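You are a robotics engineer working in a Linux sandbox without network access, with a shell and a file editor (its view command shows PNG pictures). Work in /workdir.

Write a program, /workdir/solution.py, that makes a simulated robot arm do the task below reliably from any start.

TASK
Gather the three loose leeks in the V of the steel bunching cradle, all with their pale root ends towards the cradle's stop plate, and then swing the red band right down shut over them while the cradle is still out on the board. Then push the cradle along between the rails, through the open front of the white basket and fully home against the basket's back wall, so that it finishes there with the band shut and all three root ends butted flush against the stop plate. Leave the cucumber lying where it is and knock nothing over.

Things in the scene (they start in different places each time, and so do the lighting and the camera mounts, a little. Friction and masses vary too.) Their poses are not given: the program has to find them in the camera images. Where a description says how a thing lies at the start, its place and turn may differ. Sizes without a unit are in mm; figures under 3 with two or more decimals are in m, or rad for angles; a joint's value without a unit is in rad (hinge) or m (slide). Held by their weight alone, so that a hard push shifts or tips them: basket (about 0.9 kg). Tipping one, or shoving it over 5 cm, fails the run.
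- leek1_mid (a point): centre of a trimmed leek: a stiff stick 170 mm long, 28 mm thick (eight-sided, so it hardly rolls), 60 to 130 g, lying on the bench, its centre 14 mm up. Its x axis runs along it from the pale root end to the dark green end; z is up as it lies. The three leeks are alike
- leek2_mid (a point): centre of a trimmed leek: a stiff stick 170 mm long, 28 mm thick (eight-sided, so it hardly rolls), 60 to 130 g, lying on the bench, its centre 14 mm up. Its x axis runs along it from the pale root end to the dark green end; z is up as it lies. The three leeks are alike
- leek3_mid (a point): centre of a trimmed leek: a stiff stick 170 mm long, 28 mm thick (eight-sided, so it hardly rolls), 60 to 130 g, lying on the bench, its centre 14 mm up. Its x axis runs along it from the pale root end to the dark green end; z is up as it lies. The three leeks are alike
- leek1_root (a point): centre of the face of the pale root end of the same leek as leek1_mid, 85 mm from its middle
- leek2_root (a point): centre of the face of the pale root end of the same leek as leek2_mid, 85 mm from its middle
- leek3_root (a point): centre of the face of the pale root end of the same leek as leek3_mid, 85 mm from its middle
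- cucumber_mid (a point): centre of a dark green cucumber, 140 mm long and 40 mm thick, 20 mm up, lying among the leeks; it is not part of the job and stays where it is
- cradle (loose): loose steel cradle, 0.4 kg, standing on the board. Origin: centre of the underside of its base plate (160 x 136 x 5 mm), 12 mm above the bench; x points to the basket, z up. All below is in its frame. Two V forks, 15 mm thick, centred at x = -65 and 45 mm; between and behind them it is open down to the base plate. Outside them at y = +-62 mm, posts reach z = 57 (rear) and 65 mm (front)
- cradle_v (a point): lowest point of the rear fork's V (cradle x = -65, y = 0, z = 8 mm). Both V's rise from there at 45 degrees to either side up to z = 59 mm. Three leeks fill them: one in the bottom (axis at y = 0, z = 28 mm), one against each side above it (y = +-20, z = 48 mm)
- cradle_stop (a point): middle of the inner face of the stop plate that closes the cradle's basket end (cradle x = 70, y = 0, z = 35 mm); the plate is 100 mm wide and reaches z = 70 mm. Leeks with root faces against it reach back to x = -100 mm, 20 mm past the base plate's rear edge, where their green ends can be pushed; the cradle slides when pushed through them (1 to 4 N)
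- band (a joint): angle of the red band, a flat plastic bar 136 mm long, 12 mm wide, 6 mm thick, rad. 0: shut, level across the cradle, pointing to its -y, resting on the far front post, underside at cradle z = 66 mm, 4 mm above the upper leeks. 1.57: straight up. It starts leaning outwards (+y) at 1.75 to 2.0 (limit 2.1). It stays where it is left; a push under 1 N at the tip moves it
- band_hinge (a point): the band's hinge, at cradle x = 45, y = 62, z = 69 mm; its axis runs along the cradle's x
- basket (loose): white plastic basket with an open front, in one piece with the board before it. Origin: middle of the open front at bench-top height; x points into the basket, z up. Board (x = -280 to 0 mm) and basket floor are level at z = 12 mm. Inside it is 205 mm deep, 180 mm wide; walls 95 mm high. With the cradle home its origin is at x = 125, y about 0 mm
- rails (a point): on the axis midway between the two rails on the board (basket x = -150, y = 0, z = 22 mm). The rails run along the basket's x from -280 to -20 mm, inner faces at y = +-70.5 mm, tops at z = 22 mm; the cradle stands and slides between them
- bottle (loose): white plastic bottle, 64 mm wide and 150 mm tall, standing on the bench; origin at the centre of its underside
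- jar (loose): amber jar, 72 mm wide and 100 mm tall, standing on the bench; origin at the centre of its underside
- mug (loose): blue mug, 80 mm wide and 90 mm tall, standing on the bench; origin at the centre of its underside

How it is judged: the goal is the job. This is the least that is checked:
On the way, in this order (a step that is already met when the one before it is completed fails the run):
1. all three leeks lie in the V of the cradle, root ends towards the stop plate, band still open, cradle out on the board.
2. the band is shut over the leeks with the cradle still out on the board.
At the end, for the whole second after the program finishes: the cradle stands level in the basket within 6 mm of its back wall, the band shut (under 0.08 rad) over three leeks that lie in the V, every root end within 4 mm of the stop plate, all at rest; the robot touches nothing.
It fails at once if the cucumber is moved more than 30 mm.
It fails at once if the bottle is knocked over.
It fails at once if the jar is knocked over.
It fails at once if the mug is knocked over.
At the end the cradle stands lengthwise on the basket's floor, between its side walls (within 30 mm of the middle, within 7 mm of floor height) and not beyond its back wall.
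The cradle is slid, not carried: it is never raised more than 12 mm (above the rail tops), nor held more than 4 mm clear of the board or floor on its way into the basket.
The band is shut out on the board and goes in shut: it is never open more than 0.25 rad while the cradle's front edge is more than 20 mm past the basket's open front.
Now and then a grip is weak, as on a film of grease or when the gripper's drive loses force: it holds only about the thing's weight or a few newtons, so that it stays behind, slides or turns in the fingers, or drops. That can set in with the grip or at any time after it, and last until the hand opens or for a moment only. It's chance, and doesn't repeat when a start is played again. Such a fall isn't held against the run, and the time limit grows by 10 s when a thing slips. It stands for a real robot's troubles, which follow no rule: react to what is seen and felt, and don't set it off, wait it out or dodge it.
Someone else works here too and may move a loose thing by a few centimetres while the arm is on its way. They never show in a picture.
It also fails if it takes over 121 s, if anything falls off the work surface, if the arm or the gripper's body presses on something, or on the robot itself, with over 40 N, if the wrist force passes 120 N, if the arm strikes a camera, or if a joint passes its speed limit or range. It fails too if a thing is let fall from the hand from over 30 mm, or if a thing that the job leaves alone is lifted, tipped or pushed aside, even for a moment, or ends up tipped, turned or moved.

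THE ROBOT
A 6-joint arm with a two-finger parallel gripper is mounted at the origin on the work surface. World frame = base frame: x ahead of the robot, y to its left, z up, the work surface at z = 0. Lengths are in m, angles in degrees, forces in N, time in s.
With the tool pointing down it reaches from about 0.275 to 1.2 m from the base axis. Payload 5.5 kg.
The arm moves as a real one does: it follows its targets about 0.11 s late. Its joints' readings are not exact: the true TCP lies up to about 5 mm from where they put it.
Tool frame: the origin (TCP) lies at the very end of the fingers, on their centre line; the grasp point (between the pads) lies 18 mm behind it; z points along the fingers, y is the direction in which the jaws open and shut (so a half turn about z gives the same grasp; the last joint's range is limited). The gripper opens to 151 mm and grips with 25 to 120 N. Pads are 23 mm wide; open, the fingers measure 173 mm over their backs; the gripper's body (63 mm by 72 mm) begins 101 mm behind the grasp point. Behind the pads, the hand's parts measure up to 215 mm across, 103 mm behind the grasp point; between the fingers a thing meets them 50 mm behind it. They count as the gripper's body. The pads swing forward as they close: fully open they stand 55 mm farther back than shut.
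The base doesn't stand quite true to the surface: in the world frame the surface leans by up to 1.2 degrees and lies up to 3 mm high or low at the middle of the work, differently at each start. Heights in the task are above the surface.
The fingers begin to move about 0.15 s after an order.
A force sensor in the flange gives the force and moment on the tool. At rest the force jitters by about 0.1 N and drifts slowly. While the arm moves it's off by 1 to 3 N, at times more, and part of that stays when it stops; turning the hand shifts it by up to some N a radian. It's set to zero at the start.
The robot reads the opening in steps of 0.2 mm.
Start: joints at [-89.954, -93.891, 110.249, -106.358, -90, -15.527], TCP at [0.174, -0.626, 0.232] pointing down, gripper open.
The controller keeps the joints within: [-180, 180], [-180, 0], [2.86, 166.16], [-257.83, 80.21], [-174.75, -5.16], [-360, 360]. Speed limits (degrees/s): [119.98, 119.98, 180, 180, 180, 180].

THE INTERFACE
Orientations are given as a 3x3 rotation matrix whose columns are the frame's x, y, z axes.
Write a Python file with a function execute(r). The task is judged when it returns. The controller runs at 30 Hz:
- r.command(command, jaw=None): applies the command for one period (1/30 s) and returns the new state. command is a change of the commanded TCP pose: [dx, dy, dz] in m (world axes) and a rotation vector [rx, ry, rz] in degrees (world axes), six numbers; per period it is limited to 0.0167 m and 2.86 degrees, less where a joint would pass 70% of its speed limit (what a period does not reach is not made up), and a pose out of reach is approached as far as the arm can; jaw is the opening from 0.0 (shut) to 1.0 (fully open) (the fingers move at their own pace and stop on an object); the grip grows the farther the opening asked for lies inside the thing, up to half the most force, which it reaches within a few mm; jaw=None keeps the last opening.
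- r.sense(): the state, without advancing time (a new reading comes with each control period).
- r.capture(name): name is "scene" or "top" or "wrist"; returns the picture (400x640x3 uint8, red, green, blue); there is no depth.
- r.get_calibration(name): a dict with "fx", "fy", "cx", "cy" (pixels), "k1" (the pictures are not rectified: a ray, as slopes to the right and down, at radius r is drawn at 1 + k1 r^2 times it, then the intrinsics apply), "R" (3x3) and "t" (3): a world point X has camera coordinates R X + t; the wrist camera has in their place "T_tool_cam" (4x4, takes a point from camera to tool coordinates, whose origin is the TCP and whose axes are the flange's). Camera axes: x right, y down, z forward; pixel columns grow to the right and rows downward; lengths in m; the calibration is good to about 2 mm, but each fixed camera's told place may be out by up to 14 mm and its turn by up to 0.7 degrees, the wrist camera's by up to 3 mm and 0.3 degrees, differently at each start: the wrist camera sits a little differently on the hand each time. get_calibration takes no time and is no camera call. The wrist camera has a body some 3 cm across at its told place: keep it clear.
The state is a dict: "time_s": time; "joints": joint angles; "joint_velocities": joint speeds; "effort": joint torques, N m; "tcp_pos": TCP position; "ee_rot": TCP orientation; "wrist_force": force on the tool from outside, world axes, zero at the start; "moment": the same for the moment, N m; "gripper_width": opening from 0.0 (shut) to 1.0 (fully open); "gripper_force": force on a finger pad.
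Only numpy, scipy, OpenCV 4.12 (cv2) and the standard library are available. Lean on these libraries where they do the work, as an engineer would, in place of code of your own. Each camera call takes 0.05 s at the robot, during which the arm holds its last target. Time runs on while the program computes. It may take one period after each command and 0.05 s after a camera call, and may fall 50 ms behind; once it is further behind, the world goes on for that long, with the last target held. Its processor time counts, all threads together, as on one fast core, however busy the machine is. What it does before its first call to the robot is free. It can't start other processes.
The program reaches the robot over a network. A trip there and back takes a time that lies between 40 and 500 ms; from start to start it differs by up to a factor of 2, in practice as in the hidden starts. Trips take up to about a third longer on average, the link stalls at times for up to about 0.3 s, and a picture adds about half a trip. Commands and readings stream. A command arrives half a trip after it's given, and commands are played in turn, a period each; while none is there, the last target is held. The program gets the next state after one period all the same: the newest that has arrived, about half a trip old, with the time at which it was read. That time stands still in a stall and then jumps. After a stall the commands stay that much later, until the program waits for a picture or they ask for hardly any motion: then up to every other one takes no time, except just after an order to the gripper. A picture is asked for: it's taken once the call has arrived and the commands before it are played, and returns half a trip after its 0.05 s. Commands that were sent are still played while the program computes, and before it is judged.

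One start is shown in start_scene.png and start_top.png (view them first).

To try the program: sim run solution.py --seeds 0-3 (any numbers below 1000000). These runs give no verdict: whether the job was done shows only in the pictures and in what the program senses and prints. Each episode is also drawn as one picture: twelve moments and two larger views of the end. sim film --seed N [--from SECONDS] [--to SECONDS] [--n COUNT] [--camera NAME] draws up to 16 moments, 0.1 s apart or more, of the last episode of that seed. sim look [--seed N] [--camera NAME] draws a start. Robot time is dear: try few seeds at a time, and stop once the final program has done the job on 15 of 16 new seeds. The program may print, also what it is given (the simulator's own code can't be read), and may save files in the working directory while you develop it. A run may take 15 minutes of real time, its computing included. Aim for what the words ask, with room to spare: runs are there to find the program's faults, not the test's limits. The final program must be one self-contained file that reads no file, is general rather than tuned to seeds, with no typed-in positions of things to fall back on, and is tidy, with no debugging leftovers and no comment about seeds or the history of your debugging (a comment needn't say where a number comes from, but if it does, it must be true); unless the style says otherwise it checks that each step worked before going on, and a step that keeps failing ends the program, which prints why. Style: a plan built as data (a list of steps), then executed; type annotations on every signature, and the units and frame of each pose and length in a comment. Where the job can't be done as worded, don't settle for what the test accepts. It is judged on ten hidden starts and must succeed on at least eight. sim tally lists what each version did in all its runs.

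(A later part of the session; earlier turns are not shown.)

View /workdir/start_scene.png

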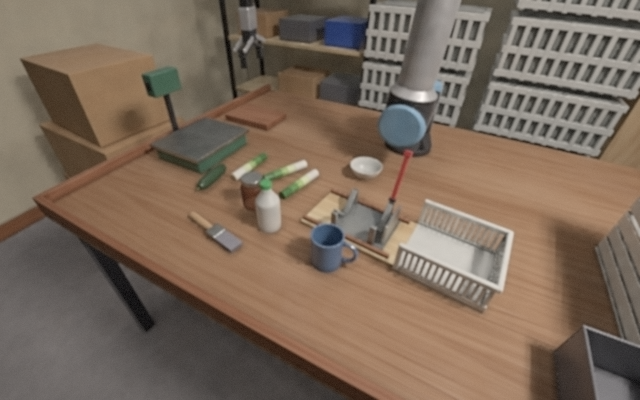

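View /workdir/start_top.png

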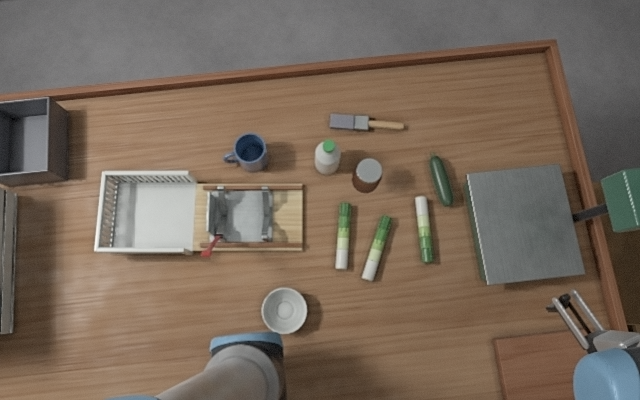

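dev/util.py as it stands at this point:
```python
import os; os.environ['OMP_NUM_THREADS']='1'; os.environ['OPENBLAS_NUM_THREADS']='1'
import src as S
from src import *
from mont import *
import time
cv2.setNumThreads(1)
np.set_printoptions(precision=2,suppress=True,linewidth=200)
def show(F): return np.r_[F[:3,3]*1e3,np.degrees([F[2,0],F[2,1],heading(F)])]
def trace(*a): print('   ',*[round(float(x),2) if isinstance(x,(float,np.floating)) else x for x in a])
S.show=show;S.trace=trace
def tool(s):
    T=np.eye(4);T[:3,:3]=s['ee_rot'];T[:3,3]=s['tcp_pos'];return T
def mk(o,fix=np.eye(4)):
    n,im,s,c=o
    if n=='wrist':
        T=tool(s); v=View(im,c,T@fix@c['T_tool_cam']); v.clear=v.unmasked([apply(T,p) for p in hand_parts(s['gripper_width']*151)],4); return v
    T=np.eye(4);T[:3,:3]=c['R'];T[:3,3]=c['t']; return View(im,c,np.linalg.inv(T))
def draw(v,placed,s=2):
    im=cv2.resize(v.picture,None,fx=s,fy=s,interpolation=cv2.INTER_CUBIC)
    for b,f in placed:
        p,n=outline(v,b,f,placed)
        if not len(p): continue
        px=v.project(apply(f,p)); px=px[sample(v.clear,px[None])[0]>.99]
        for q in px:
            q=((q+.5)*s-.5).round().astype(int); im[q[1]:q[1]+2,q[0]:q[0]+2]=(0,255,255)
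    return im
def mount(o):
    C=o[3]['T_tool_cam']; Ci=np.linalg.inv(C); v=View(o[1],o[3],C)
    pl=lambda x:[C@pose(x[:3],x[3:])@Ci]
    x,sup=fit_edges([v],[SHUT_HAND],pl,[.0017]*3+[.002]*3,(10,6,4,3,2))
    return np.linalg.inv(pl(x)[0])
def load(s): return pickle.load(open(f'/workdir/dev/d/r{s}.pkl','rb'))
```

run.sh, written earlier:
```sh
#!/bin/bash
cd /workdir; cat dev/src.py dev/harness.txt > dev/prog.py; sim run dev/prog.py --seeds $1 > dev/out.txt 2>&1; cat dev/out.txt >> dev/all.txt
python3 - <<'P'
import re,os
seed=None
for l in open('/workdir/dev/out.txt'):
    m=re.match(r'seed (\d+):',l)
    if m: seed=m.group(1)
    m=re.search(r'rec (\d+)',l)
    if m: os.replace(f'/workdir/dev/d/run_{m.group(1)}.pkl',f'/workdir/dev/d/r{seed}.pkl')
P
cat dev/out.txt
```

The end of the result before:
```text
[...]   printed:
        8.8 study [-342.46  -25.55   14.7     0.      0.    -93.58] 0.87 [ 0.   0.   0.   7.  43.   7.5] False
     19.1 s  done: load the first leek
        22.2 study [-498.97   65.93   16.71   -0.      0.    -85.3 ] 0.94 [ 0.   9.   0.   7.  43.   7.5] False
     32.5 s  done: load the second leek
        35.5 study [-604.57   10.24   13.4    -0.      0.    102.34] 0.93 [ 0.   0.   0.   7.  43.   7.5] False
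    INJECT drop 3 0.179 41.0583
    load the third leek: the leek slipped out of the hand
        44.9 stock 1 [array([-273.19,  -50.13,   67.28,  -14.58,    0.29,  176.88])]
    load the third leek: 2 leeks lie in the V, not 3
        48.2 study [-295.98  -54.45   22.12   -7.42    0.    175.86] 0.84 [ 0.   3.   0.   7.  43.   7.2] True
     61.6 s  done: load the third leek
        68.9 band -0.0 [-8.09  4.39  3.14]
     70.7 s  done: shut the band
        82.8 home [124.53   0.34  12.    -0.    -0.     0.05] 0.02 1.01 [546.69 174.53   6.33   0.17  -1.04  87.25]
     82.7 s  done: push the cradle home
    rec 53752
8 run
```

```bash
cd /workdir/dev; sed -n '/^seed 20/,/^seed 21/p' out.txt | sed -n '18,200p' | cut -c1-170| grep -v study; python3 -c "
from util import *
caps,log=load(20); print([(i,c[0][0],round(c[2]['time_s'],1)) for i,c in enumerate(caps)])
up=lambda i:cv2.resize(caps[i][1][:330,130:530],None,fx=1.5,fy=1.5,interpolation=cv2.INTER_CUBIC)
ts=[c[2]['time_s'] for c in caps]; near=lambda t:int(np.argmin(np.abs(np.array(ts)-t)))
mont([up(near(t)) for t in (31.2,40.5,44.3,47,48.3,51,85,103.5,104.2)],3)"
```

View /workdir/m.png

```text
        20.1 track [-1.54  0.58 -0.    0.   -0.    0.21] [-134.54   -1.18] 0.66 0.64
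        20.1 seat (0, 28) 0.96 0.84 2.96 0.28 1.0
     19.7 s  done: load the first leek
        25.0 close [-1.16 -0.65 -0.55 -0.    0.    0.05] 0.91 0.88
        25.0 final [-522.19   69.64   10.41   -0.      0.     78.21]
        27.2 lifted 25.23 41.23
    INJECT drop 2 0.11 28.325
    load the second leek: the leek slipped out of the hand
        31.5 track [ 0.21 -0.11 -0.    0.    0.   -0.19] [-134.46   -1.51] 0.71 0.72
        31.5 seat (20, 48) 0.77 0.45 19.37 0.29 0.93
        31.5 seat (0, 28) 0.8 0.89 3.11 0.09 0.44
     31.2 s  done: load the second leek
        36.4 close [-1.14  1.09 -0.02 -0.   -0.   -0.11] 0.91 0.79
        36.4 final [-617.44   11.7     8.61   -0.      0.   -111.18]
        38.5 lifted 25.23 41.6
        40.9 in hand [-0.45 -0.8  -0.45 -1.77  0.    0.28] 0.84 0.83 0.78 25.23
        41.3 track [ 1.64 -1.24 -0.    0.   -0.    0.15] [-133.86   -1.56] 0.78 0.79
        45.0 track [-1.39  0.82 -0.    0.   -0.    0.13] [-134.32   -1.88] 0.71 0.7
        45.0 seat (20, 48) 0.76 0.72 27.04 0.99 0.59
        45.0 seat (-20, 48) 0.93 0.61 2.82 0.25 1.52
        45.0 seat (0, 28) 0.66 0.38 3.62 1.11 0.37
        45.6 stock 3 [array([-151.98,  -22.36,   55.2 ,    2.18,    0.  , -179.64]), array([-183.45,   19.37,   28.21,    9.11,    0.52, -179.01]), array([-148.53,   -8.2
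    load the third leek: 0 leeks lie in the V, not 3
        51.1 close [-0.32  0.93 -0.33 -0.    0.    0.01] 0.89 0.6
        51.1 final [-151.73  -23.04   57.36    0.87    0.   -179.48]
    The fingers met something on the way down; looking again.
        59.5 close [-0.22  0.77  0.02 -0.    0.   -0.3 ] 0.92 0.64
        59.6 final [-151.5   -18.72   56.65    0.8     1.53 -179.93]
    The fingers met something on the way down; looking again.
        68.0 close [-0.45  0.24 -0.83 -0.    0.    0.07] 0.93 0.68
        68.1 final [-151.98  -14.72   55.31    2.2     0.59  179.56]
    The fingers met something on the way down; looking again.
        77.2 close [ 0.44  0.98 -1.92 -0.   -0.   -0.46] 0.91 0.6
        77.2 final [-152.33  -12.27   56.39    1.22    0.54  178.69]
    The fingers met something on the way down; looking again.
    load the third leek: the leek could not be picked up
        81.7 track [ 0.38 13.47 -0.    0.   -0.   -2.29] [-134.41    2.45] 0.24 0.68
        83.2 track [ 0.44 -0.85  0.   -0.   -0.   -0.15] [-134.92    2.78] 0.72 0.71
        84.9 track [-1.06  0.41 -0.    0.   -0.    0.14] [-134.32    2.63] 0.67 0.68
        84.9 seat (20, 48) 0.76 0.4 19.26 0.18 1.04
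        84.9 seat (-20, 48) 0.93 0.59 2.14 0.5 0.88
        84.9 seat (0, 28) 0.66 0.35 3.56 1.05 0.58
        85.6 stock 3 [array([-173.66,   22.39,   58.32,  -14.99,   -1.58,  179.21]), array([-151.81,  -18.17,   54.33,    3.03,   -0.  ,  179.79]), array([-154.14,    7.3
    load the third leek: 0 leeks lie in the V, not 3
        92.1 close [-1.26  0.18  2.62 -0.   -0.   -0.85] 0.89 0.76
        92.1 final [-175.5    22.69   58.27   -0.67    0.   -179.97]
        96.9 lifted 25.45 47.36
    load the third leek: the leek has to be laid down first
        103.7 track [ 0.57  3.68 -0.    0.   -0.   -0.77] [-134.38    2.42] 0.62 0.68
        103.7 seat (-20, 48) 0.94 0.62 2.51 0.39 0.79
        103.7 seat (0, 28) 0.78 0.82 3.18 0.39 0.41
        104.2 stock 0 []
    load the third leek: 2 leeks lie in the V, not 3
    load the third leek: no loose leek is in sight
        105.6 track [-0.45  0.34 -0.    0.   -0.   -0.09] [-134.7     2.64] 0.79 0.79
        105.6 seat (-20, 48) 0.95 0.61 1.98 0.28 0.49
        105.6 seat (0, 28) 0.78 0.76 2.7 0.18 0.58
        106.2 stock 0 []
    load the third leek: 2 leeks lie in the V, not 3
    load the third leek: no loose leek is in sight
        107.8 track [-0.41  0.08 -0.    0.    0.   -0.02] [-134.83    2.77] 0.79 0.78
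        107.8 seat (-20, 48) 0.95 0.61 1.75 0.33 0.52
        107.9 seat (0, 28) 0.78 0.79 2.31 0.53 0.31
        108.4 stock 0 []
    load the third leek: 2 leeks lie in the V, not 3
    load the third leek: no loose leek is in sight
        110.0 track [ 0.36 -0.1  -0.    0.   -0.   -0.02] [-134.67    2.62] 0.78 0.79
        110.0 seat (-20, 48) 0.95 0.65 2.28 0.23 0.79
        110.0 seat (0, 28) 0.78 0.83 2.81 0.35 0.36
        110.6 stock 0 []
    load the third leek: 2 leeks lie in the V, not 3
    Stopped: could not load the third leek in 6 attempts.
    rec 87239
seed 21: ran (64.93 s, 4.03 s of it while the program computed)
seed 20 drawn, picture: /workdir/pics/film_44_20.png
seed 21 drawn, picture: /workdir/pics/film_44_21.png
[(0, 't', 0.4), (1, 'w', 1.5), (2, 'w', 4.7), (3, 'w', 6.4), (4, 'w', 9.2), (5, 'w', 11.5), (6, 'w', 15.8), (7, 'w', 19.7), (8, 'w', 22.8), (9, 'w', 25.0), (10, 'w', 29.7), (11, 'w', 31.2), (12, 'w', 34.0), (13, 'w', 36.4), (14, 'w', 40.9), (15, 'w', 44.7), (16, 't', 45.6), (17, 'w', 47.3), (18, 'w', 48.6), (19, 'w', 51.1), (20, 'w', 55.6), (21, 'w', 56.9), (22, 'w', 59.5), (23, 'w', 63.7), (24, 'w', 65.1), (25, 'w', 68.0), (26, 'w', 73.2), (27, 'w', 74.6), (28, 'w', 77.2), (29, 'w', 81.3), (30, 'w', 82.9), (31, 'w', 84.5), (32, 't', 85.6), (33, 'w', 87.2), (34, 'w', 88.5), (35, 'w', 92.1), (36, 'w', 103.3), (37, 't', 104.2), (38, 'w', 105.4), (39, 't', 106.2), (40, 'w', 107.3), (41, 't', 108.4), (42, 'w', 109.6), (43, 't', 110.6)]
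```

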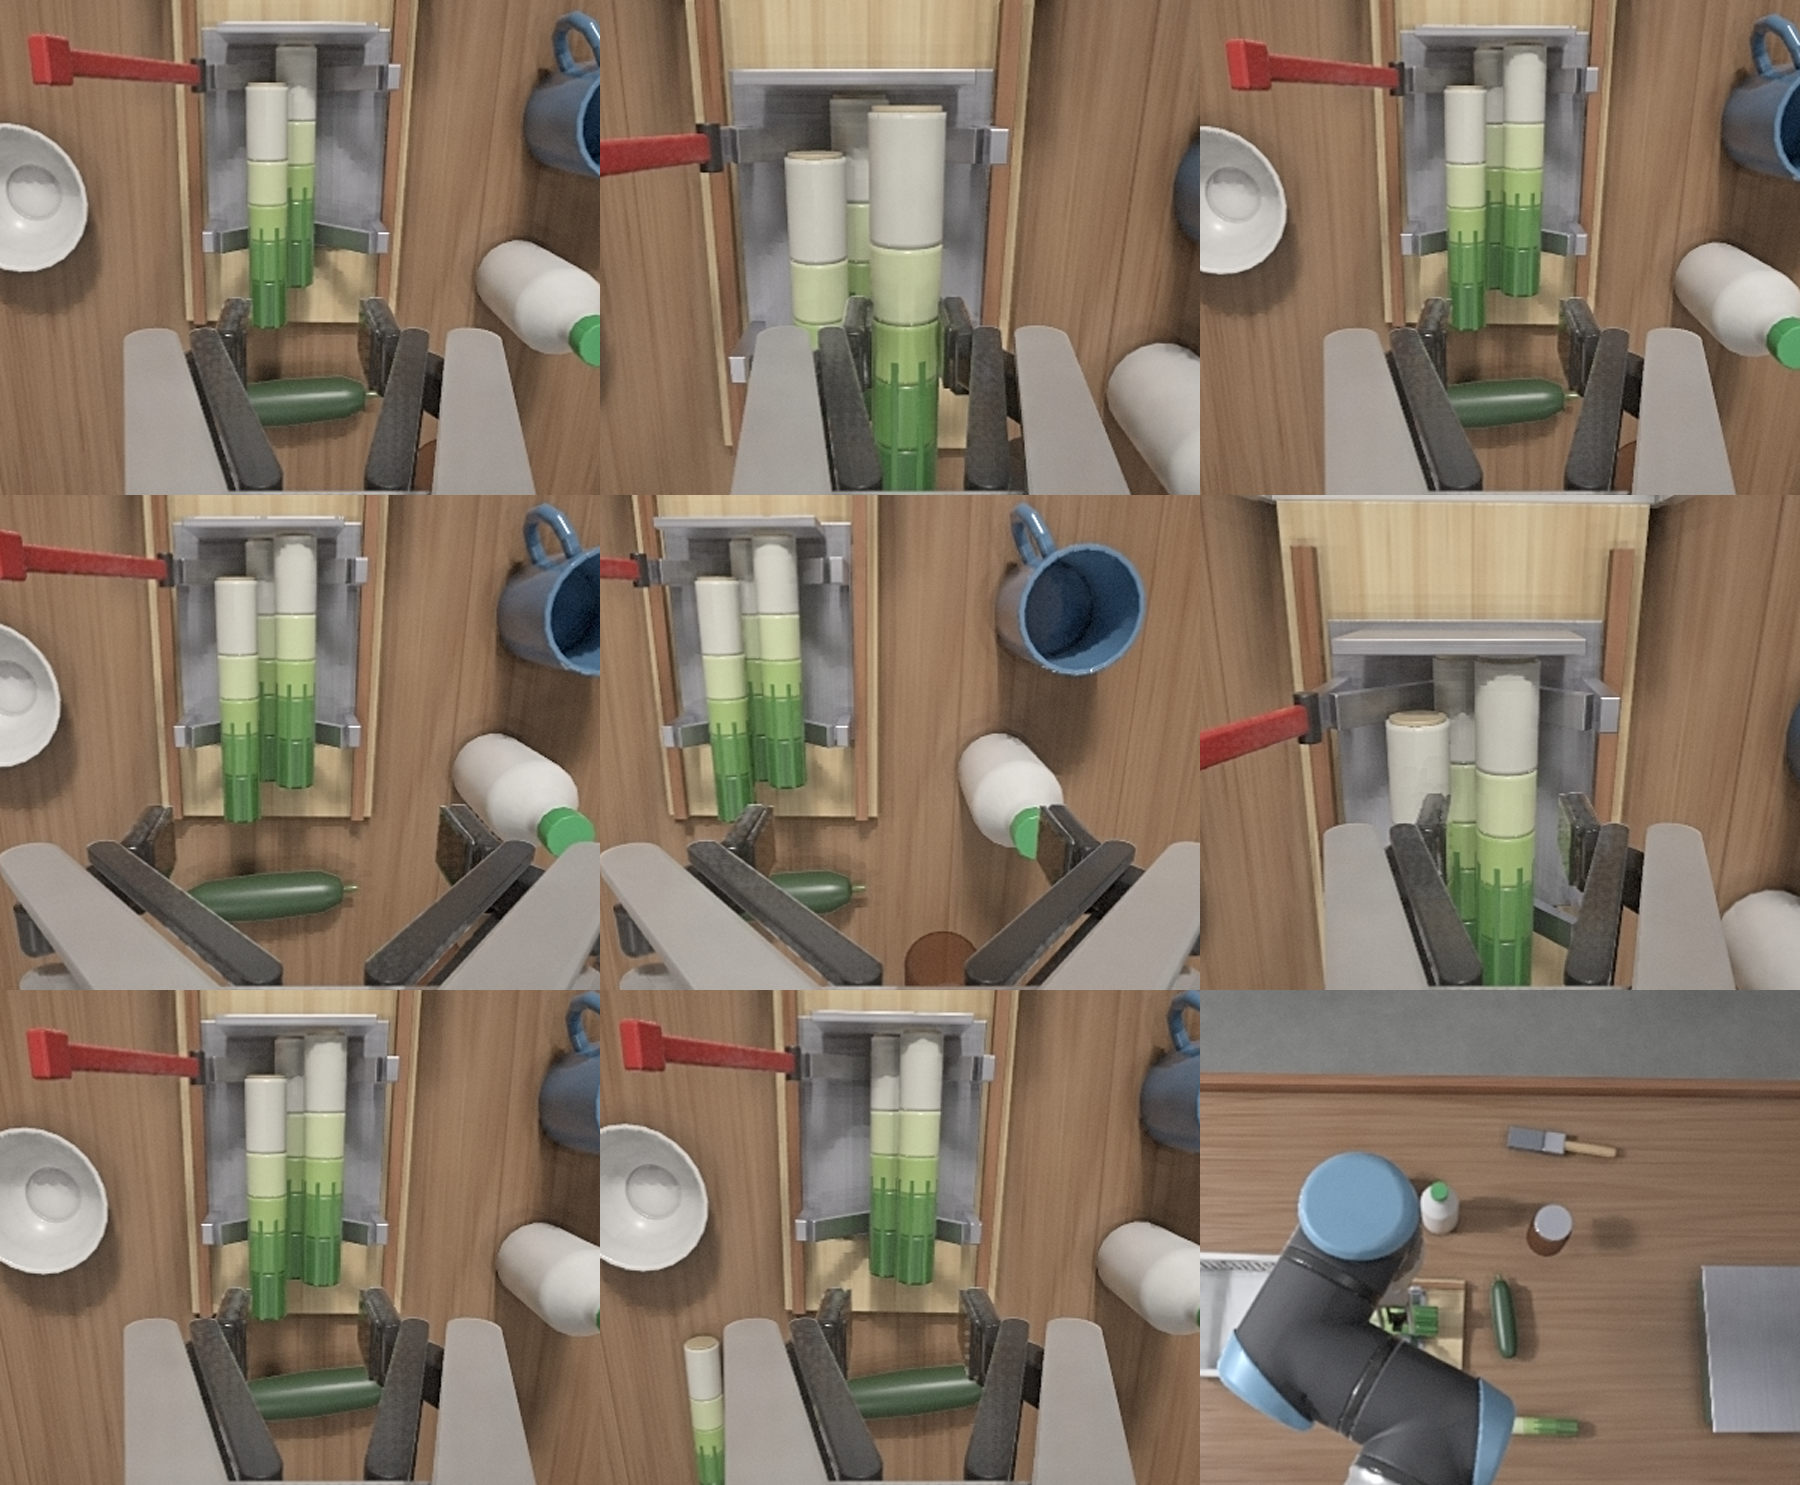

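```bash
cd /workdir/dev && wc -l src.py && sed -n 1,520p src.py
```

```bash
cd /workdir/dev && sed -n 520,1000p src.py
```

```bash
cd /workdir/dev && sed -n '1000,$p' src.py; cat harness.txt run.sh ed.py
```

```text
1285 src.py
"""Bunch three leeks in the cradle, shut its band and push it home into the basket.

Conventions: lengths are in m and angles in rad unless a name or comment says mm or degrees.
A pose is a 4x4 matrix that takes points from a thing's own frame to the world (robot base)
frame, unless its comment names another frame.
"""
from __future__ import annotations

from dataclasses import dataclass, field
from functools import cached_property, partial
from typing import Any, Callable, Sequence

import cv2
import numpy as np
from scipy.optimize import least_squares
from scipy.spatial import ConvexHull

cv2.setNumThreads(1)

Array = np.ndarray
Numbers = Sequence[float] | Array
MM = 0.001  # m
DEG = np.pi / 180  # rad


class StepFailed(Exception):
    """An attempt at a step did not work; the message says why."""


# ---------------------------------------------------------------- geometry


def pose(shift: Numbers = (0, 0, 0), turn: Numbers = (0, 0, 0)) -> Array:
    """Pose from a shift (m) and a rotation vector (rad), both in the parent frame."""
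    frame = np.eye(4)
    frame[:3, :3] = cv2.Rodrigues(np.array(turn, float))[0]
    frame[:3, 3] = shift
    return frame


def at_mm(x: float, y: float, z: float) -> Array:
    """Pose that only shifts, by mm in the parent frame."""
    return pose((x * MM, y * MM, z * MM))


def apply(frame: Array, points: Numbers) -> Array:
    """Points (m) taken from a frame to its parent frame."""
    points = np.asarray(points, float)
    return (points.reshape(-1, 3) @ frame[:3, :3].T + frame[:3, 3]).reshape(points.shape)


def within(frame: Array, other: Array) -> Array:
    """The pose `other` expressed in `frame`."""
    return np.linalg.solve(frame, other)


def heading(frame: Array) -> float:
    """Direction (rad) of a frame's x axis about its parent's z axis."""
    return float(np.arctan2(frame[1, 0], frame[0, 0]))


def grid(*axes: Numbers) -> Array:
    """Every combination of the given values, one per row."""
    return np.stack(np.meshgrid(*axes, indexing="ij"), -1).reshape(-1, len(axes)).astype(float)


def span(reach: float, step: float) -> Array:
    """Values from -reach to reach, `step` apart, zero among them."""
    count = round(reach / step)
    return np.arange(-count, count + 1) * step


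def slid(frame: Array, move: Numbers) -> Array:
    """A pose moved in its own xy plane by (x m, y m, turn rad)."""
    return frame @ pose((move[0], move[1], 0), (0, 0, move[2]))


def scatter(frame: Array, moves: Array, points: Array) -> Array:
    """World places (m) of a frame's points for each of many `slid` moves: moves x points x 3."""
    cos, sin = np.cos(moves[:, 2:]), np.sin(moves[:, 2:])
    x = moves[:, :1] + cos * points[:, 0] - sin * points[:, 1]
    y = moves[:, 1:2] + sin * points[:, 0] + cos * points[:, 1]
    return apply(frame, np.stack([x, y, np.broadcast_to(points[:, 2], x.shape)], -1))


class Solid:
    """A convex part of a thing, given by its corners in mm in the thing's frame."""

    def __init__(self, corners_mm: Sequence[Numbers] | Array) -> None:
        self.corners = np.asarray(corners_mm, float) * MM
        faces = np.unique(ConvexHull(self.corners).equations.round(6), axis=0)
        self.normals, self.offsets = faces[:, :3], faces[:, 3]

    def distance(self, points: Array) -> Array:
        """How far (m) points lie outside the faces; negative inside."""
        return (points @ self.normals.T + self.offsets).max(-1)

    def hides(self, eye: Array, points: Array) -> Array:
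        """Which points lie behind this part as seen from `eye` (m, the thing's frame)."""
        rate = (points - eye) @ self.normals.T
        rate[np.abs(rate) < 1e-12] = 1e-12
        crossing = -(self.normals @ eye + self.offsets + 0.3 * MM) / rate
        enters = np.where(rate < 0, crossing, 0.0).max(1)
        leaves = np.where(rate > 0, crossing, 1.0).min(1)
        return enters < np.minimum(leaves, 1.0)


Body = list[Solid]
Placed = tuple[Body, Array]  # a body and its pose
RING = np.linspace(0, 2 * np.pi, 16, endpoint=False)
SIDES = (1, -1)


def box(x: Numbers, y: Numbers, z: Numbers) -> Solid:
    """Box between the given limits (mm)."""
    return Solid(grid(x, y, z))


def rod(x: Numbers, radius: float, y: float = 0, z: float = 0) -> Solid:
    """Round bar along x (mm)."""
    return Solid([(end, y + radius * np.cos(a), z + radius * np.sin(a)) for end in x for a in RING])


# ---------------------------------------------------------------- models (mm, each in its own frame)

LEEK = [rod(ends, 14) for ends in ((-84, -35), (-35, -5), (-5, 20), (20, 85))]
LEEK_AXIS = grid(span(85, 17), [0], [0]) * MM  # m: points along it
LEEK_ENDS = grid((-85, 85), [0], [0]) * MM  # m: root, green end
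# Colours of the leek's four bands, root first: log(green / red), log(green / blue), tolerance.
LEEK_TINTS = [(-0.01, 0.06, 0.08), (0.025, 0.2, 0.07), (0.12, 0.38, 0.1), (0.27, 0.42, 0.13)]
LEEK_SEEN = 0.57  # the least colour match that counts as a leek
# Where each band's colour is sampled (m, leek frame).
LEEK_PROBES = [grid(xs, (-9, 0, 9), [7]) * MM
               for xs in ((-81, -70, -55, -40), (-31, -20, -9), (-1, 7, 14), (26, 45, 65, 81))]

CRADLE = [box((-80, 80), (-68, 68), (0, 5)), box((70, 75.5), (-50, 50), (5, 70)), rod((35, 55), 5.2, 62, 69)]
CRADLE += [box((x - 7.2, x + 7.2), (57 * side, 67 * side), (5, top))
           for x, top in ((-65, 57), (45, 65)) for side in SIDES]
CRADLE += [Solid([(x + face, y * side, z) for face in (-7.5, 7.5)
                  for y, z in ((0, 8), (52.5, 60.5), (57.4, 55.6), (6.8, 5), (0, 5))])
           for x in (-65, 45) for side in SIDES]

TRAY = [box((0, 205), (-90, 90), (0, 12)), box((205, 215.5), (-100.5, 100.5), (0, 95))]
TRAY += [box((0, 205), (90 * side, 100.5 * side), (0, 95)) for side in SIDES]
BASKET = TRAY + [box((-280, 0), (-88.5, 88.5), (0, 12))]
BASKET += [box((-280, -20), (70.5 * side, 81 * side), (12, 22)) for side in SIDES]

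BENCH = [box((-2000, 2000), (-2000, 2000), (-100, 0))]

# The band's frame: origin in the hinge, axes the cradle's when it is shut.
BAND = [box((-5, 5), (-130, -5), (-2.5, 2.5)), box((-9.5, 9.5), (-138, -123), (-4, 4))]

# The fully open hand as the wrist camera sees it, tool frame: the fingers, and the links that hide their roots.
OPEN_FINGERS = [box((-11, 11), (75.7 * side, 85.6 * side), (-100, -56.4)) for side in SIDES]
OPEN_LINKS = [box((-20, 20), (-110, 110), (-200, -105))]


# Points on one finger and its link (mm): along the pad's width, outwards from its face, and up from its tip.
FINGER_PROBES = np.vstack([grid(span(11.5, 11.5), (0, 11), (0, 15, 30)), grid(span(11.5, 11.5), [22], [36]),
                           grid(span(19, 9.5), (15, 34), [46]), grid(span(19, 9.5), [34], (70, 100, 130))])


def tip_setback(opening: float) -> float:
    """How far (mm) the fingertips stand behind the TCP at an opening (mm): they swing on 80 mm links."""
    return float(80 - np.sqrt(80**2 - (opening / 2) ** 2))


def hand_parts(opening: float) -> list[Array]:
    """Corners (m, tool frame) of the palm, pads and links at an opening (mm)."""
    half, back = opening / 2, tip_setback(opening)
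    parts = [grid((-12.5, 12.5), (-36, 36), (-200, -130))]
    for side in SIDES:
        parts.append(grid((-11, 11), (side * half, side * (half + 11)), (-50 - back, -back)))
        link = ((half + 6, -55 - back), (half + 33, -55 - back), (half + 33, -70 - back), (35, -153), (6, -130))
        parts.append(np.array([(x, side * y, z) for x in (-18.5, 18.5) for y, z in link]))
    return [part * MM for part in parts]


def band_pose(cradle: Array, angle: float) -> Array:
    """Pose of the band opened by `angle` (rad)."""
    return cradle @ at_mm(45, 62, 69) @ pose(turn=(-angle, 0, 0))


# ---------------------------------------------------------------- pictures


def sample(image: Array, pixels: Array) -> Array:
    """An image's values at a table of pixel places (rows x columns x 2); zero outside it."""
    return cv2.remap(image, pixels.astype(np.float32), None, cv2.INTER_LINEAR)


class View:
    """One picture, the camera that took it, and the colour features used on it."""

    def __init__(self, picture: Array, lens: dict[str, Any], camera: Array) -> None:
        self.picture = picture
        self.eye = camera[:3, 3]  # m, world
        self.camera, self.to_camera = camera, np.linalg.inv(camera)
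        self.focal, self.centre = np.array([lens["fx"], lens["fy"]]), np.array([lens["cx"], lens["cy"]])
        self.k1 = lens["k1"]
        image = picture.astype(np.float32)
        smooth = cv2.GaussianBlur(cv2.cvtColor(image, cv2.COLOR_RGB2YCrCb), (0, 0), 0.6)
        self.contrast = smooth * np.float32([1, 3, 3])
        red, green, blue = cv2.split(np.log(cv2.blur(image, (3, 3)) + 8))
        self.tint = (green - red, green - blue)
        self.brightness = green
        self.warmth = 2 * red - green - blue  # high on wood, near zero on steel and white plastic
        self.wood_warmth = float(np.median(self.warmth[::4, ::4][self.warmth[::4, ::4] > 0.3]))
        self.clear = np.pad(np.ones(np.subtract(picture.shape[:2], 8), np.float32), 4)  # 0 where masked

    @cached_property
    def leek_bands(self) -> list[Array]:
        """For each of the leek's colour bands, how like it every pixel is (0 to 1)."""
        return [np.exp(-0.5 * ((self.tint[0] - red) ** 2 + (self.tint[1] - blue) ** 2) / tolerance**2)
                for red, blue, tolerance in LEEK_TINTS]

    def project(self, points: Array) -> Array:
        """Pixels of world points (m)."""
        local = apply(self.to_camera, points)
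        slope = local[..., :2] / np.maximum(local[..., 2:], 0.01)
        radius2 = np.minimum(slope[..., :1] ** 2 + slope[..., 1:] ** 2, 4.0)
        return slope * (1 + self.k1 * radius2) * self.focal + self.centre

    def lift(self, pixels: Array, height: float) -> Array:
        """World points (m) where the pixels' rays reach a world height (m)."""
        slope = (pixels - self.centre) / self.focal
        slope = slope / (1 + self.k1 * (slope**2).sum(-1, keepdims=True))
        rays = np.concatenate([slope, np.ones_like(slope[..., :1])], -1) @ self.camera[:3, :3].T
        return self.eye + rays * (height - self.eye[2]) / rays[..., 2:]

    def pixel_size(self, height: float) -> float:
        """Rough size (m) of a pixel at a world height (m)."""
        return float((self.eye[2] - height) / self.focal[0])

    def covered(self, parts: Sequence[Array], margin: int) -> Array:
        """Mask (1 inside) of some convex parts (world corners, m) grown by `margin` pixels."""
        mask = np.zeros_like(self.clear)
        for corners in parts:
            hull = cv2.convexHull(self.project(corners).round().astype(np.int32))
            cv2.fillConvexPoly(mask, hull, 1.0)
            cv2.polylines(mask, [hull], True, 1.0, 2 * margin)
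        return mask

    def unmasked(self, parts: Sequence[Array], margin: int) -> Array:
        """The `clear` mask less some convex parts (world corners, m) grown by `margin` pixels."""
        return self.clear * (1 - self.covered(parts, margin))


def corners_of(things: Sequence[Placed]) -> list[Array]:
    """World corners (m) of every part of some things."""
    return [apply(frame, solid.corners) for body, frame in things for solid in body]


def outline(view: View, body: Body, frame: Array, blockers: Sequence[Placed]) -> tuple[Array, Array]:
    """Unhidden points (m, body frame) on a body's part outlines, and their outward picture normals."""
    points, normals = [], []
    for solid in body:
        pixels = view.project(apply(frame, solid.corners))
        start = cv2.convexHull(pixels.astype(np.float32), returnPoints=False)[:, 0]
        end = np.roll(start, -1)
        along = pixels[end] - pixels[start]
        length = np.hypot(*along.T) + 1e-9
        counts = np.minimum(length / 5 + 0.6, 60).astype(int)
        edge = np.repeat(np.arange(len(start)), counts)
        share = (np.arange(len(edge)) - (np.cumsum(counts) - counts)[edge] + 0.5) / counts[edge]
        first, last = solid.corners[start[edge]], solid.corners[end[edge]]
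        points.append(first + share[:, None] * (last - first))
        normals.append((along[:, ::-1] * (1, -1) / length[:, None])[edge])
    points, normals = np.vstack(points), np.vstack(normals)
    seen = np.ones(len(points), bool)
    for solids, place in blockers:
        eye, local = apply(np.linalg.inv(place), view.eye), apply(within(place, frame), points)
        for solid in solids:
            seen &= ~solid.hides(eye, local)
    return points[seen], normals[seen]


def find_edges(view: View, pixels: Array, normals: Array, reach: float) -> tuple[Array, Array]:
    """Distance (pixels) along each normal to the likeliest edge within `reach`, and its weight (0 to 1)."""
    steps = span(reach + 1, 0.5)
    profile = sample(view.contrast, pixels[:, None] + steps[:, None] * normals[:, None])
    strength = np.linalg.norm(profile[:, 2:] - profile[:, :-2], axis=2)
    before, here, after = strength[:, :-2], strength[:, 1:-1], strength[:, 2:]
    peaks = here * (here >= before) * (here > after)
    best = np.arange(len(pixels)), (peaks * np.exp(-0.5 * (steps[2:-2] / reach) ** 2)).argmax(1)
    bend = np.minimum(before[best] - 2 * here[best] + after[best], -1e-6)
    distance = steps[2:-2][best[1]] + 0.25 * np.clip((before[best] - after[best]) / bend, -1, 1)
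    return distance, np.clip((peaks[best] - 4) / 12, 0, 1)


def fit_edges(views: Sequence[View], bodies: Sequence[Body], place: Callable[[Array], list[Array]],
              spread: Numbers, reaches: Numbers, blockers: Sequence[Placed] = ()) -> tuple[Array, float]:
    """Fit bodies' outlines to the edges in some pictures.

    `place` gives the bodies' poses for a vector of corrections, whose likely sizes are `spread`.
    Each round searches one of `reaches` (pixels) to either side of the outlines.
    Returns the corrections and the share of the outlines that found an edge.
    """
    spread = np.asarray(spread, float)
    scaled, support = np.zeros(len(spread)), 0.0
    for reach in reaches:
        frames = place(scaled * spread)
        matches, weights = [], []
        for view in views:
            for index, body in enumerate(bodies):
                points, normals = outline(view, body, frames[index], [*zip(bodies, frames), *blockers])
                pixels = view.project(apply(frames[index], points))
                keep = sample(view.clear, pixels[None])[0] > 0.99 if len(points) else np.zeros(0, bool)
                if keep.any():
                    distance, weight = find_edges(view, pixels[keep], normals[keep], reach)
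                    edge = (pixels * normals).sum(1)[keep] + distance
                    matches.append((view, index, points[keep], normals[keep], edge))
                    weights.append(weight)
        if not matches:
            return scaled * spread, 0.0
        weight, tolerance = np.concatenate(weights), reach / 3

        def misses(guess: Array) -> Array:
            poses = place(guess * spread)
            return np.concatenate([(view.project(apply(poses[index], points)) * normals).sum(1) - edge
                                   for view, index, points, normals, edge in matches])

        def costs(guess: Array) -> Array:
            miss = misses(guess) / tolerance
            return np.r_[0.5 * tolerance * np.sign(miss) * np.sqrt(weight * np.log1p(miss**2)), guess]

        scaled = least_squares(costs, scaled, method="lm", x_scale=1.0, xtol=1e-3, ftol=1e-3,
                               max_nfev=8 * (len(spread) + 1)).x
        support = float(np.mean(weight * (np.abs(misses(scaled)) < 1.0)))
    return scaled * spread, support


def snap_to_wood(view: View, body: Body, frame: Array, moves: Array, blockers: Sequence[Placed] = (),
                 probe: float = 4.0) -> Array:
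    """The pose, among `slid` moves, at which a grey or white body's outline best borders on wood.

    The picture is probed `probe` pixels inside and outside the outline.
    """
    points, normals = outline(view, body, frame, [(body, frame)])
    step = max(len(points) // 150, 1)
    points, normals = points[::step], normals[::step]
    pixels = view.project(scatter(frame, moves, points))
    inside, outside = (sample(view.warmth, pixels + side * probe * normals) for side in (-1, 1))
    border = np.clip(outside - inside, 0, 0.5) * (inside < 0.4 * view.wood_warmth) * (outside > 0.4 * view.wood_warmth)
    score = border * sample(view.unmasked(corners_of(blockers), 4), pixels)
    return slid(frame, moves[score.sum(1).argmax()])


def is_wood(view: View) -> Array:
    """Where a picture has the colour of the bench or the board."""
    return (view.warmth > 0.42 * view.wood_warmth) & (view.warmth < 1.55 * view.wood_warmth)


def spot_station(view: View) -> tuple[Array, Array]:
    """Rough poses of the basket and the cradle from an overhead picture."""
    cool = np.clip((0.5 - view.warmth / view.wood_warmth) / 0.15, -1, 1)
    white = np.minimum(cool, np.clip((view.brightness - np.median(view.brightness) - 0.15) / 0.15, -1, 1))
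    width = round(0.18 / view.pixel_size(0))
    patch = cv2.blur(white, (width, width)) - cv2.blur(cool, (2 * width, 2 * width))
    rows, columns = np.unravel_index(np.argsort(-patch[::4, ::4], axis=None)[:300], patch[::4, ::4].shape)
    centres = view.lift(4.0 * np.c_[columns, rows], 12 * MM)[:, :2]
    turns = np.arange(0, 360, 6) * DEG
    moves = np.c_[np.repeat(centres, len(turns), 0), np.tile(turns, len(centres))]

    def seen(image: Array, points_mm: Array) -> Array:
        return sample(image, view.project(scatter(np.eye(4), moves, (points_mm - (100, 0, 0)) * MM))).mean(1)

    wood = np.vstack([grid((-260, -150, -40), (-82, 82), [22]), grid((20, 180), (-130, 130), [0]),
                      grid([255], (-60, 60), [0])])
    score = (seen(white, grid((12, 100, 190), (-75, 0, 75), [12]))
             + seen(cool, grid((-170, -130), (-55, 0, 55), [17])) - seen(cool, wood))
    basket = slid(np.eye(4), moves[score.argmax()]) @ at_mm(-100, 0, 0)
    basket = snap_to_wood(view, TRAY, basket, grid(span(0.048, 0.006), span(0.018, 0.006), span(6 * DEG, 2 * DEG)))
    cradle = snap_to_wood(view, CRADLE, basket @ at_mm(-150, 0, 12),
                          grid(span(0.065, 0.005), span(0.012, 0.004), span(4 * DEG, 2 * DEG)))
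    return basket, cradle


def spot_free_place(view: View, near: Array) -> Array | None:
    """The centre (m, world) of a bare, reachable patch of bench closest to a point (m, world), if any."""
    bare = np.pad(is_wood(view)[1:-1, 1:-1], 1).astype(np.uint8)
    room = cv2.distanceTransform(cv2.medianBlur(bare, 3), cv2.DIST_L2, 5) * view.pixel_size(0)
    places = view.lift(np.argwhere(room > 0.125)[:, ::-1], 0.0)
    reach = np.linalg.norm(places, axis=1)
    places = places[(reach > 0.4) & (reach < 0.9)]
    return places[np.linalg.norm(places - near, axis=1).argmin()] if len(places) else None


def locate_mount(picture: Array, lens: dict[str, Any]) -> tuple[Array, float]:
    """The wrist camera's pose in the tool frame, from its picture of the open hand, and the edge support."""
    told = lens["T_tool_cam"]
    view = View(picture, lens, told)
    links = [(OPEN_LINKS, pose())]
    points, normals = outline(view, OPEN_FINGERS, pose(), links)
    shifts = grid(*[span(4.5 * MM, 0.75 * MM)] * 3)
    pixels = view.project(points + shifts[:, None])
    inside, outside = (sample(view.brightness, pixels + side * 2 * normals) for side in (-1, 1))
    rough = shifts[np.clip(outside - inside, -0.5, 0.5).sum(1).argmax()]  # the fingers are darker than the bench

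    def place(x: Array) -> list[Array]:
        return [pose(rough + x[:3], (0, 0, x[3]))]

    x, support = fit_edges([view], [OPEN_FINGERS], place, [2 * MM] * 3 + [0.15 * DEG], (3, 2, 2), links)
    return within(place(x)[0], told), support


def locate_station(views: Sequence[View], basket: Array, cradle: Array, load: Sequence[Placed] = (),
                   held: Sequence[Placed] = (), level: bool = False) -> tuple[Array, Array, float]:
    """Refine nearly right poses of the basket and the cradle; with `level`, their height and lean too.

    `load` are things on the cradle (poses in its frame), `held` things in the hand (world poses).
    Returns both poses and their edge support.
    """
    on_board = within(basket, cradle)

    def place(x: Array) -> list[Array]:
        moved = basket @ at_mm(-100, 0, 0) @ pose(x[:3], x[3:6]) @ at_mm(100, 0, 0)
        return [moved, slid(moved @ on_board, x[6:])]

    free = 1.0 if level else 0.001
    spread = (4 * MM, 4 * MM, 4 * MM * free, 0.7 * DEG * free, 0.7 * DEG * free, 1.5 * DEG, 4 * MM, 2 * MM, 0.8 * DEG)
    blockers = [*held, *((body, cradle @ frame) for body, frame in load)]
    x, support = fit_edges(views, [BASKET, CRADLE], place, spread, (6, 4, 3, 2) if level else (4, 3, 2), blockers)
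    return *place(x), support


def leek_match(view: View, clear: Array, leek: Array, moves: Array) -> Array:
    """How well a leek's colours match (0 to 1) for each `slid` move; masked spots count as undecided."""
    total = np.zeros(len(moves))
    for likeness, probes in zip(view.leek_bands, LEEK_PROBES):
        pixels = view.project(scatter(leek, moves, probes))
        seen = sample(clear, pixels)
        total += (sample(likeness, pixels) * seen + 0.4 * (1 - seen)).sum(1)
    return total / sum(map(len, LEEK_PROBES))


def best_leek(view: View, clear: Array, guesses: Sequence[Array], moves: Array) -> tuple[Array, float]:
    """The best matching leek pose among some guesses and their `slid` moves, and its match."""
    scores = np.array([leek_match(view, clear, guess, moves) for guess in guesses])
    guess, move = np.unravel_index(scores.argmax(), scores.shape)
    return slid(guesses[guess], moves[move]), float(scores.max())


def raised_leeks(view: View, leek: Array, rises: Numbers, pitches: Numbers) -> list[Array]:
    """Leek poses at the same spot in the picture but higher (m) and pitched (rad)."""
    ray = (view.eye - leek[:3, 3]) / (view.eye[2] - leek[2, 3])
    return [pose(ray * rise) @ leek @ pose(turn=(0, pitch, 0)) for rise in rises for pitch in pitches]


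def spot_leeks(view: View, bench: Array, known: Sequence[Placed] = (), aloft: bool = False) -> list[Array]:
    """Rough poses of the leeks in a picture other than the `known`; with `aloft`, also ones off the bench.

    `bench` is any frame whose xy plane is the bench top.
    """
    clear = view.unmasked(corners_of(known), 2)
    level = bench @ at_mm(0, 0, 14)
    stride = max(round(6 * MM / view.pixel_size(level[2, 3])), 1)
    turns = np.arange(0, 360, 8) * DEG
    moves = []
    for band, middle in ((1, -20 * MM), (2, 7 * MM)):
        likeness = cv2.erode(view.leek_bands[band] * clear, np.ones((stride + 1, stride + 1)))[::stride, ::stride]
        green = cv2.dilate(view.leek_bands[3][::stride, ::stride], np.ones((21, 21)))
        likeness = likeness * (green > 0.5)
        order = np.argsort(-likeness, axis=None)[:min(120, np.count_nonzero(likeness > 0.35))]
        rows, columns = np.unravel_index(order, likeness.shape)
        spots = apply(np.linalg.inv(level), view.lift(stride * np.c_[columns, rows], level[2, 3] + 10 * MM))
        turn = np.tile(turns, len(spots))
        centres = np.repeat(spots[:, :2], len(turns), 0) - middle * np.c_[np.cos(turn), np.sin(turn)]
        moves.append(np.c_[centres, turn])
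    moves = np.vstack(moves)
    nudges = grid(span(6 * MM, 3 * MM), span(4 * MM, 2 * MM), span(4 * DEG, 2 * DEG))
    leeks: list[Array] = []
    while len(moves) and len(leeks) < 3:
        scores = leek_match(view, clear, level, moves)
        leek = slid(level, moves[scores.argmax()])
        moves = moves[scores > 0.45]
        guesses = raised_leeks(view, leek, (0, 0.025, 0.05, 0.075), span(20 * DEG, 10 * DEG)) if aloft else [leek]
        leek, score = best_leek(view, clear, guesses, nudges)
        if score < LEEK_SEEN:
            break
        leeks.append(leek)
        clear = clear * view.unmasked(corners_of([(LEEK, leek)]), 2)
    return leeks


def locate_leek(views: Sequence[View], leek: Array, spread: Numbers, blockers: Sequence[Placed] = (),
                reaches: Numbers = (7, 4, 3, 2)) -> tuple[Array, float]:
    """Refine a nearly right leek pose and give its edge support.

    `spread`: likely errors along, across and up (m), and in pitch and yaw (rad), leek frame.
    """
    def place(x: Array) -> list[Array]:
        return [leek @ pose(x[:3], (0, 0, x[4])) @ pose(turn=(0, x[3], 0))]

    x, support = fit_edges(views, [LEEK], place, spread, reaches, blockers)
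    return place(x)[0], support


def triangulate_leek(views: Sequence[View], leek: Array, blockers: Sequence[Placed]) -> tuple[Array, float]:
    """Height and slant of a leek whose pose fits the first of two pictures: the pose and its edge support."""
    guesses = raised_leeks(views[0], leek, span(0.036, 0.004), span(40 * DEG, 4 * DEG))
    shifts = grid(span(4 * MM, 4 * MM), [0], [0])
    scores = [sum(leek_match(view, view.clear, guess, shifts) for view in views).max() for guess in guesses]
    leek, _ = locate_leek(views, guesses[np.argmax(scores)], (5 * MM, 4 * MM, 8 * MM, 8 * DEG, 3 * DEG), blockers)
    return locate_leek(views, leek, (3 * MM, 3 * MM, 5 * MM, 8 * DEG, 2 * DEG), blockers, (4, 3, 2))


def band_angle(view: View, cradle: Array) -> float:
    """The band's angle (rad): first the one that best covers the red in a picture, then fitted to its edges."""
    red = np.clip((view.warmth / view.wood_warmth - 1.4) / 0.3, -1, 1) * view.clear
    on_band = grid((-3, 0, 3), np.arange(-135, -10, 3.0), [0])
    past_tip = grid((-3, 0, 3), np.arange(-170, -146, 2.0), [0])
    angles = np.arange(0, 2.11, 0.02)
    probes = np.array([apply(band_pose(cradle, angle), np.vstack([on_band, past_tip]) * MM) for angle in angles])
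    redness = sample(red, view.project(probes))
    cover = redness[:, :len(on_band)].sum(1) - redness[:, len(on_band):].clip(min=0).sum(1)
    rough = angles[cover.argmax()]
    x, _ = fit_edges([view], [BAND], lambda x: [band_pose(cradle, rough + x[0])], [0.1], (8, 5, 3))
    return float(rough + x[0])
```

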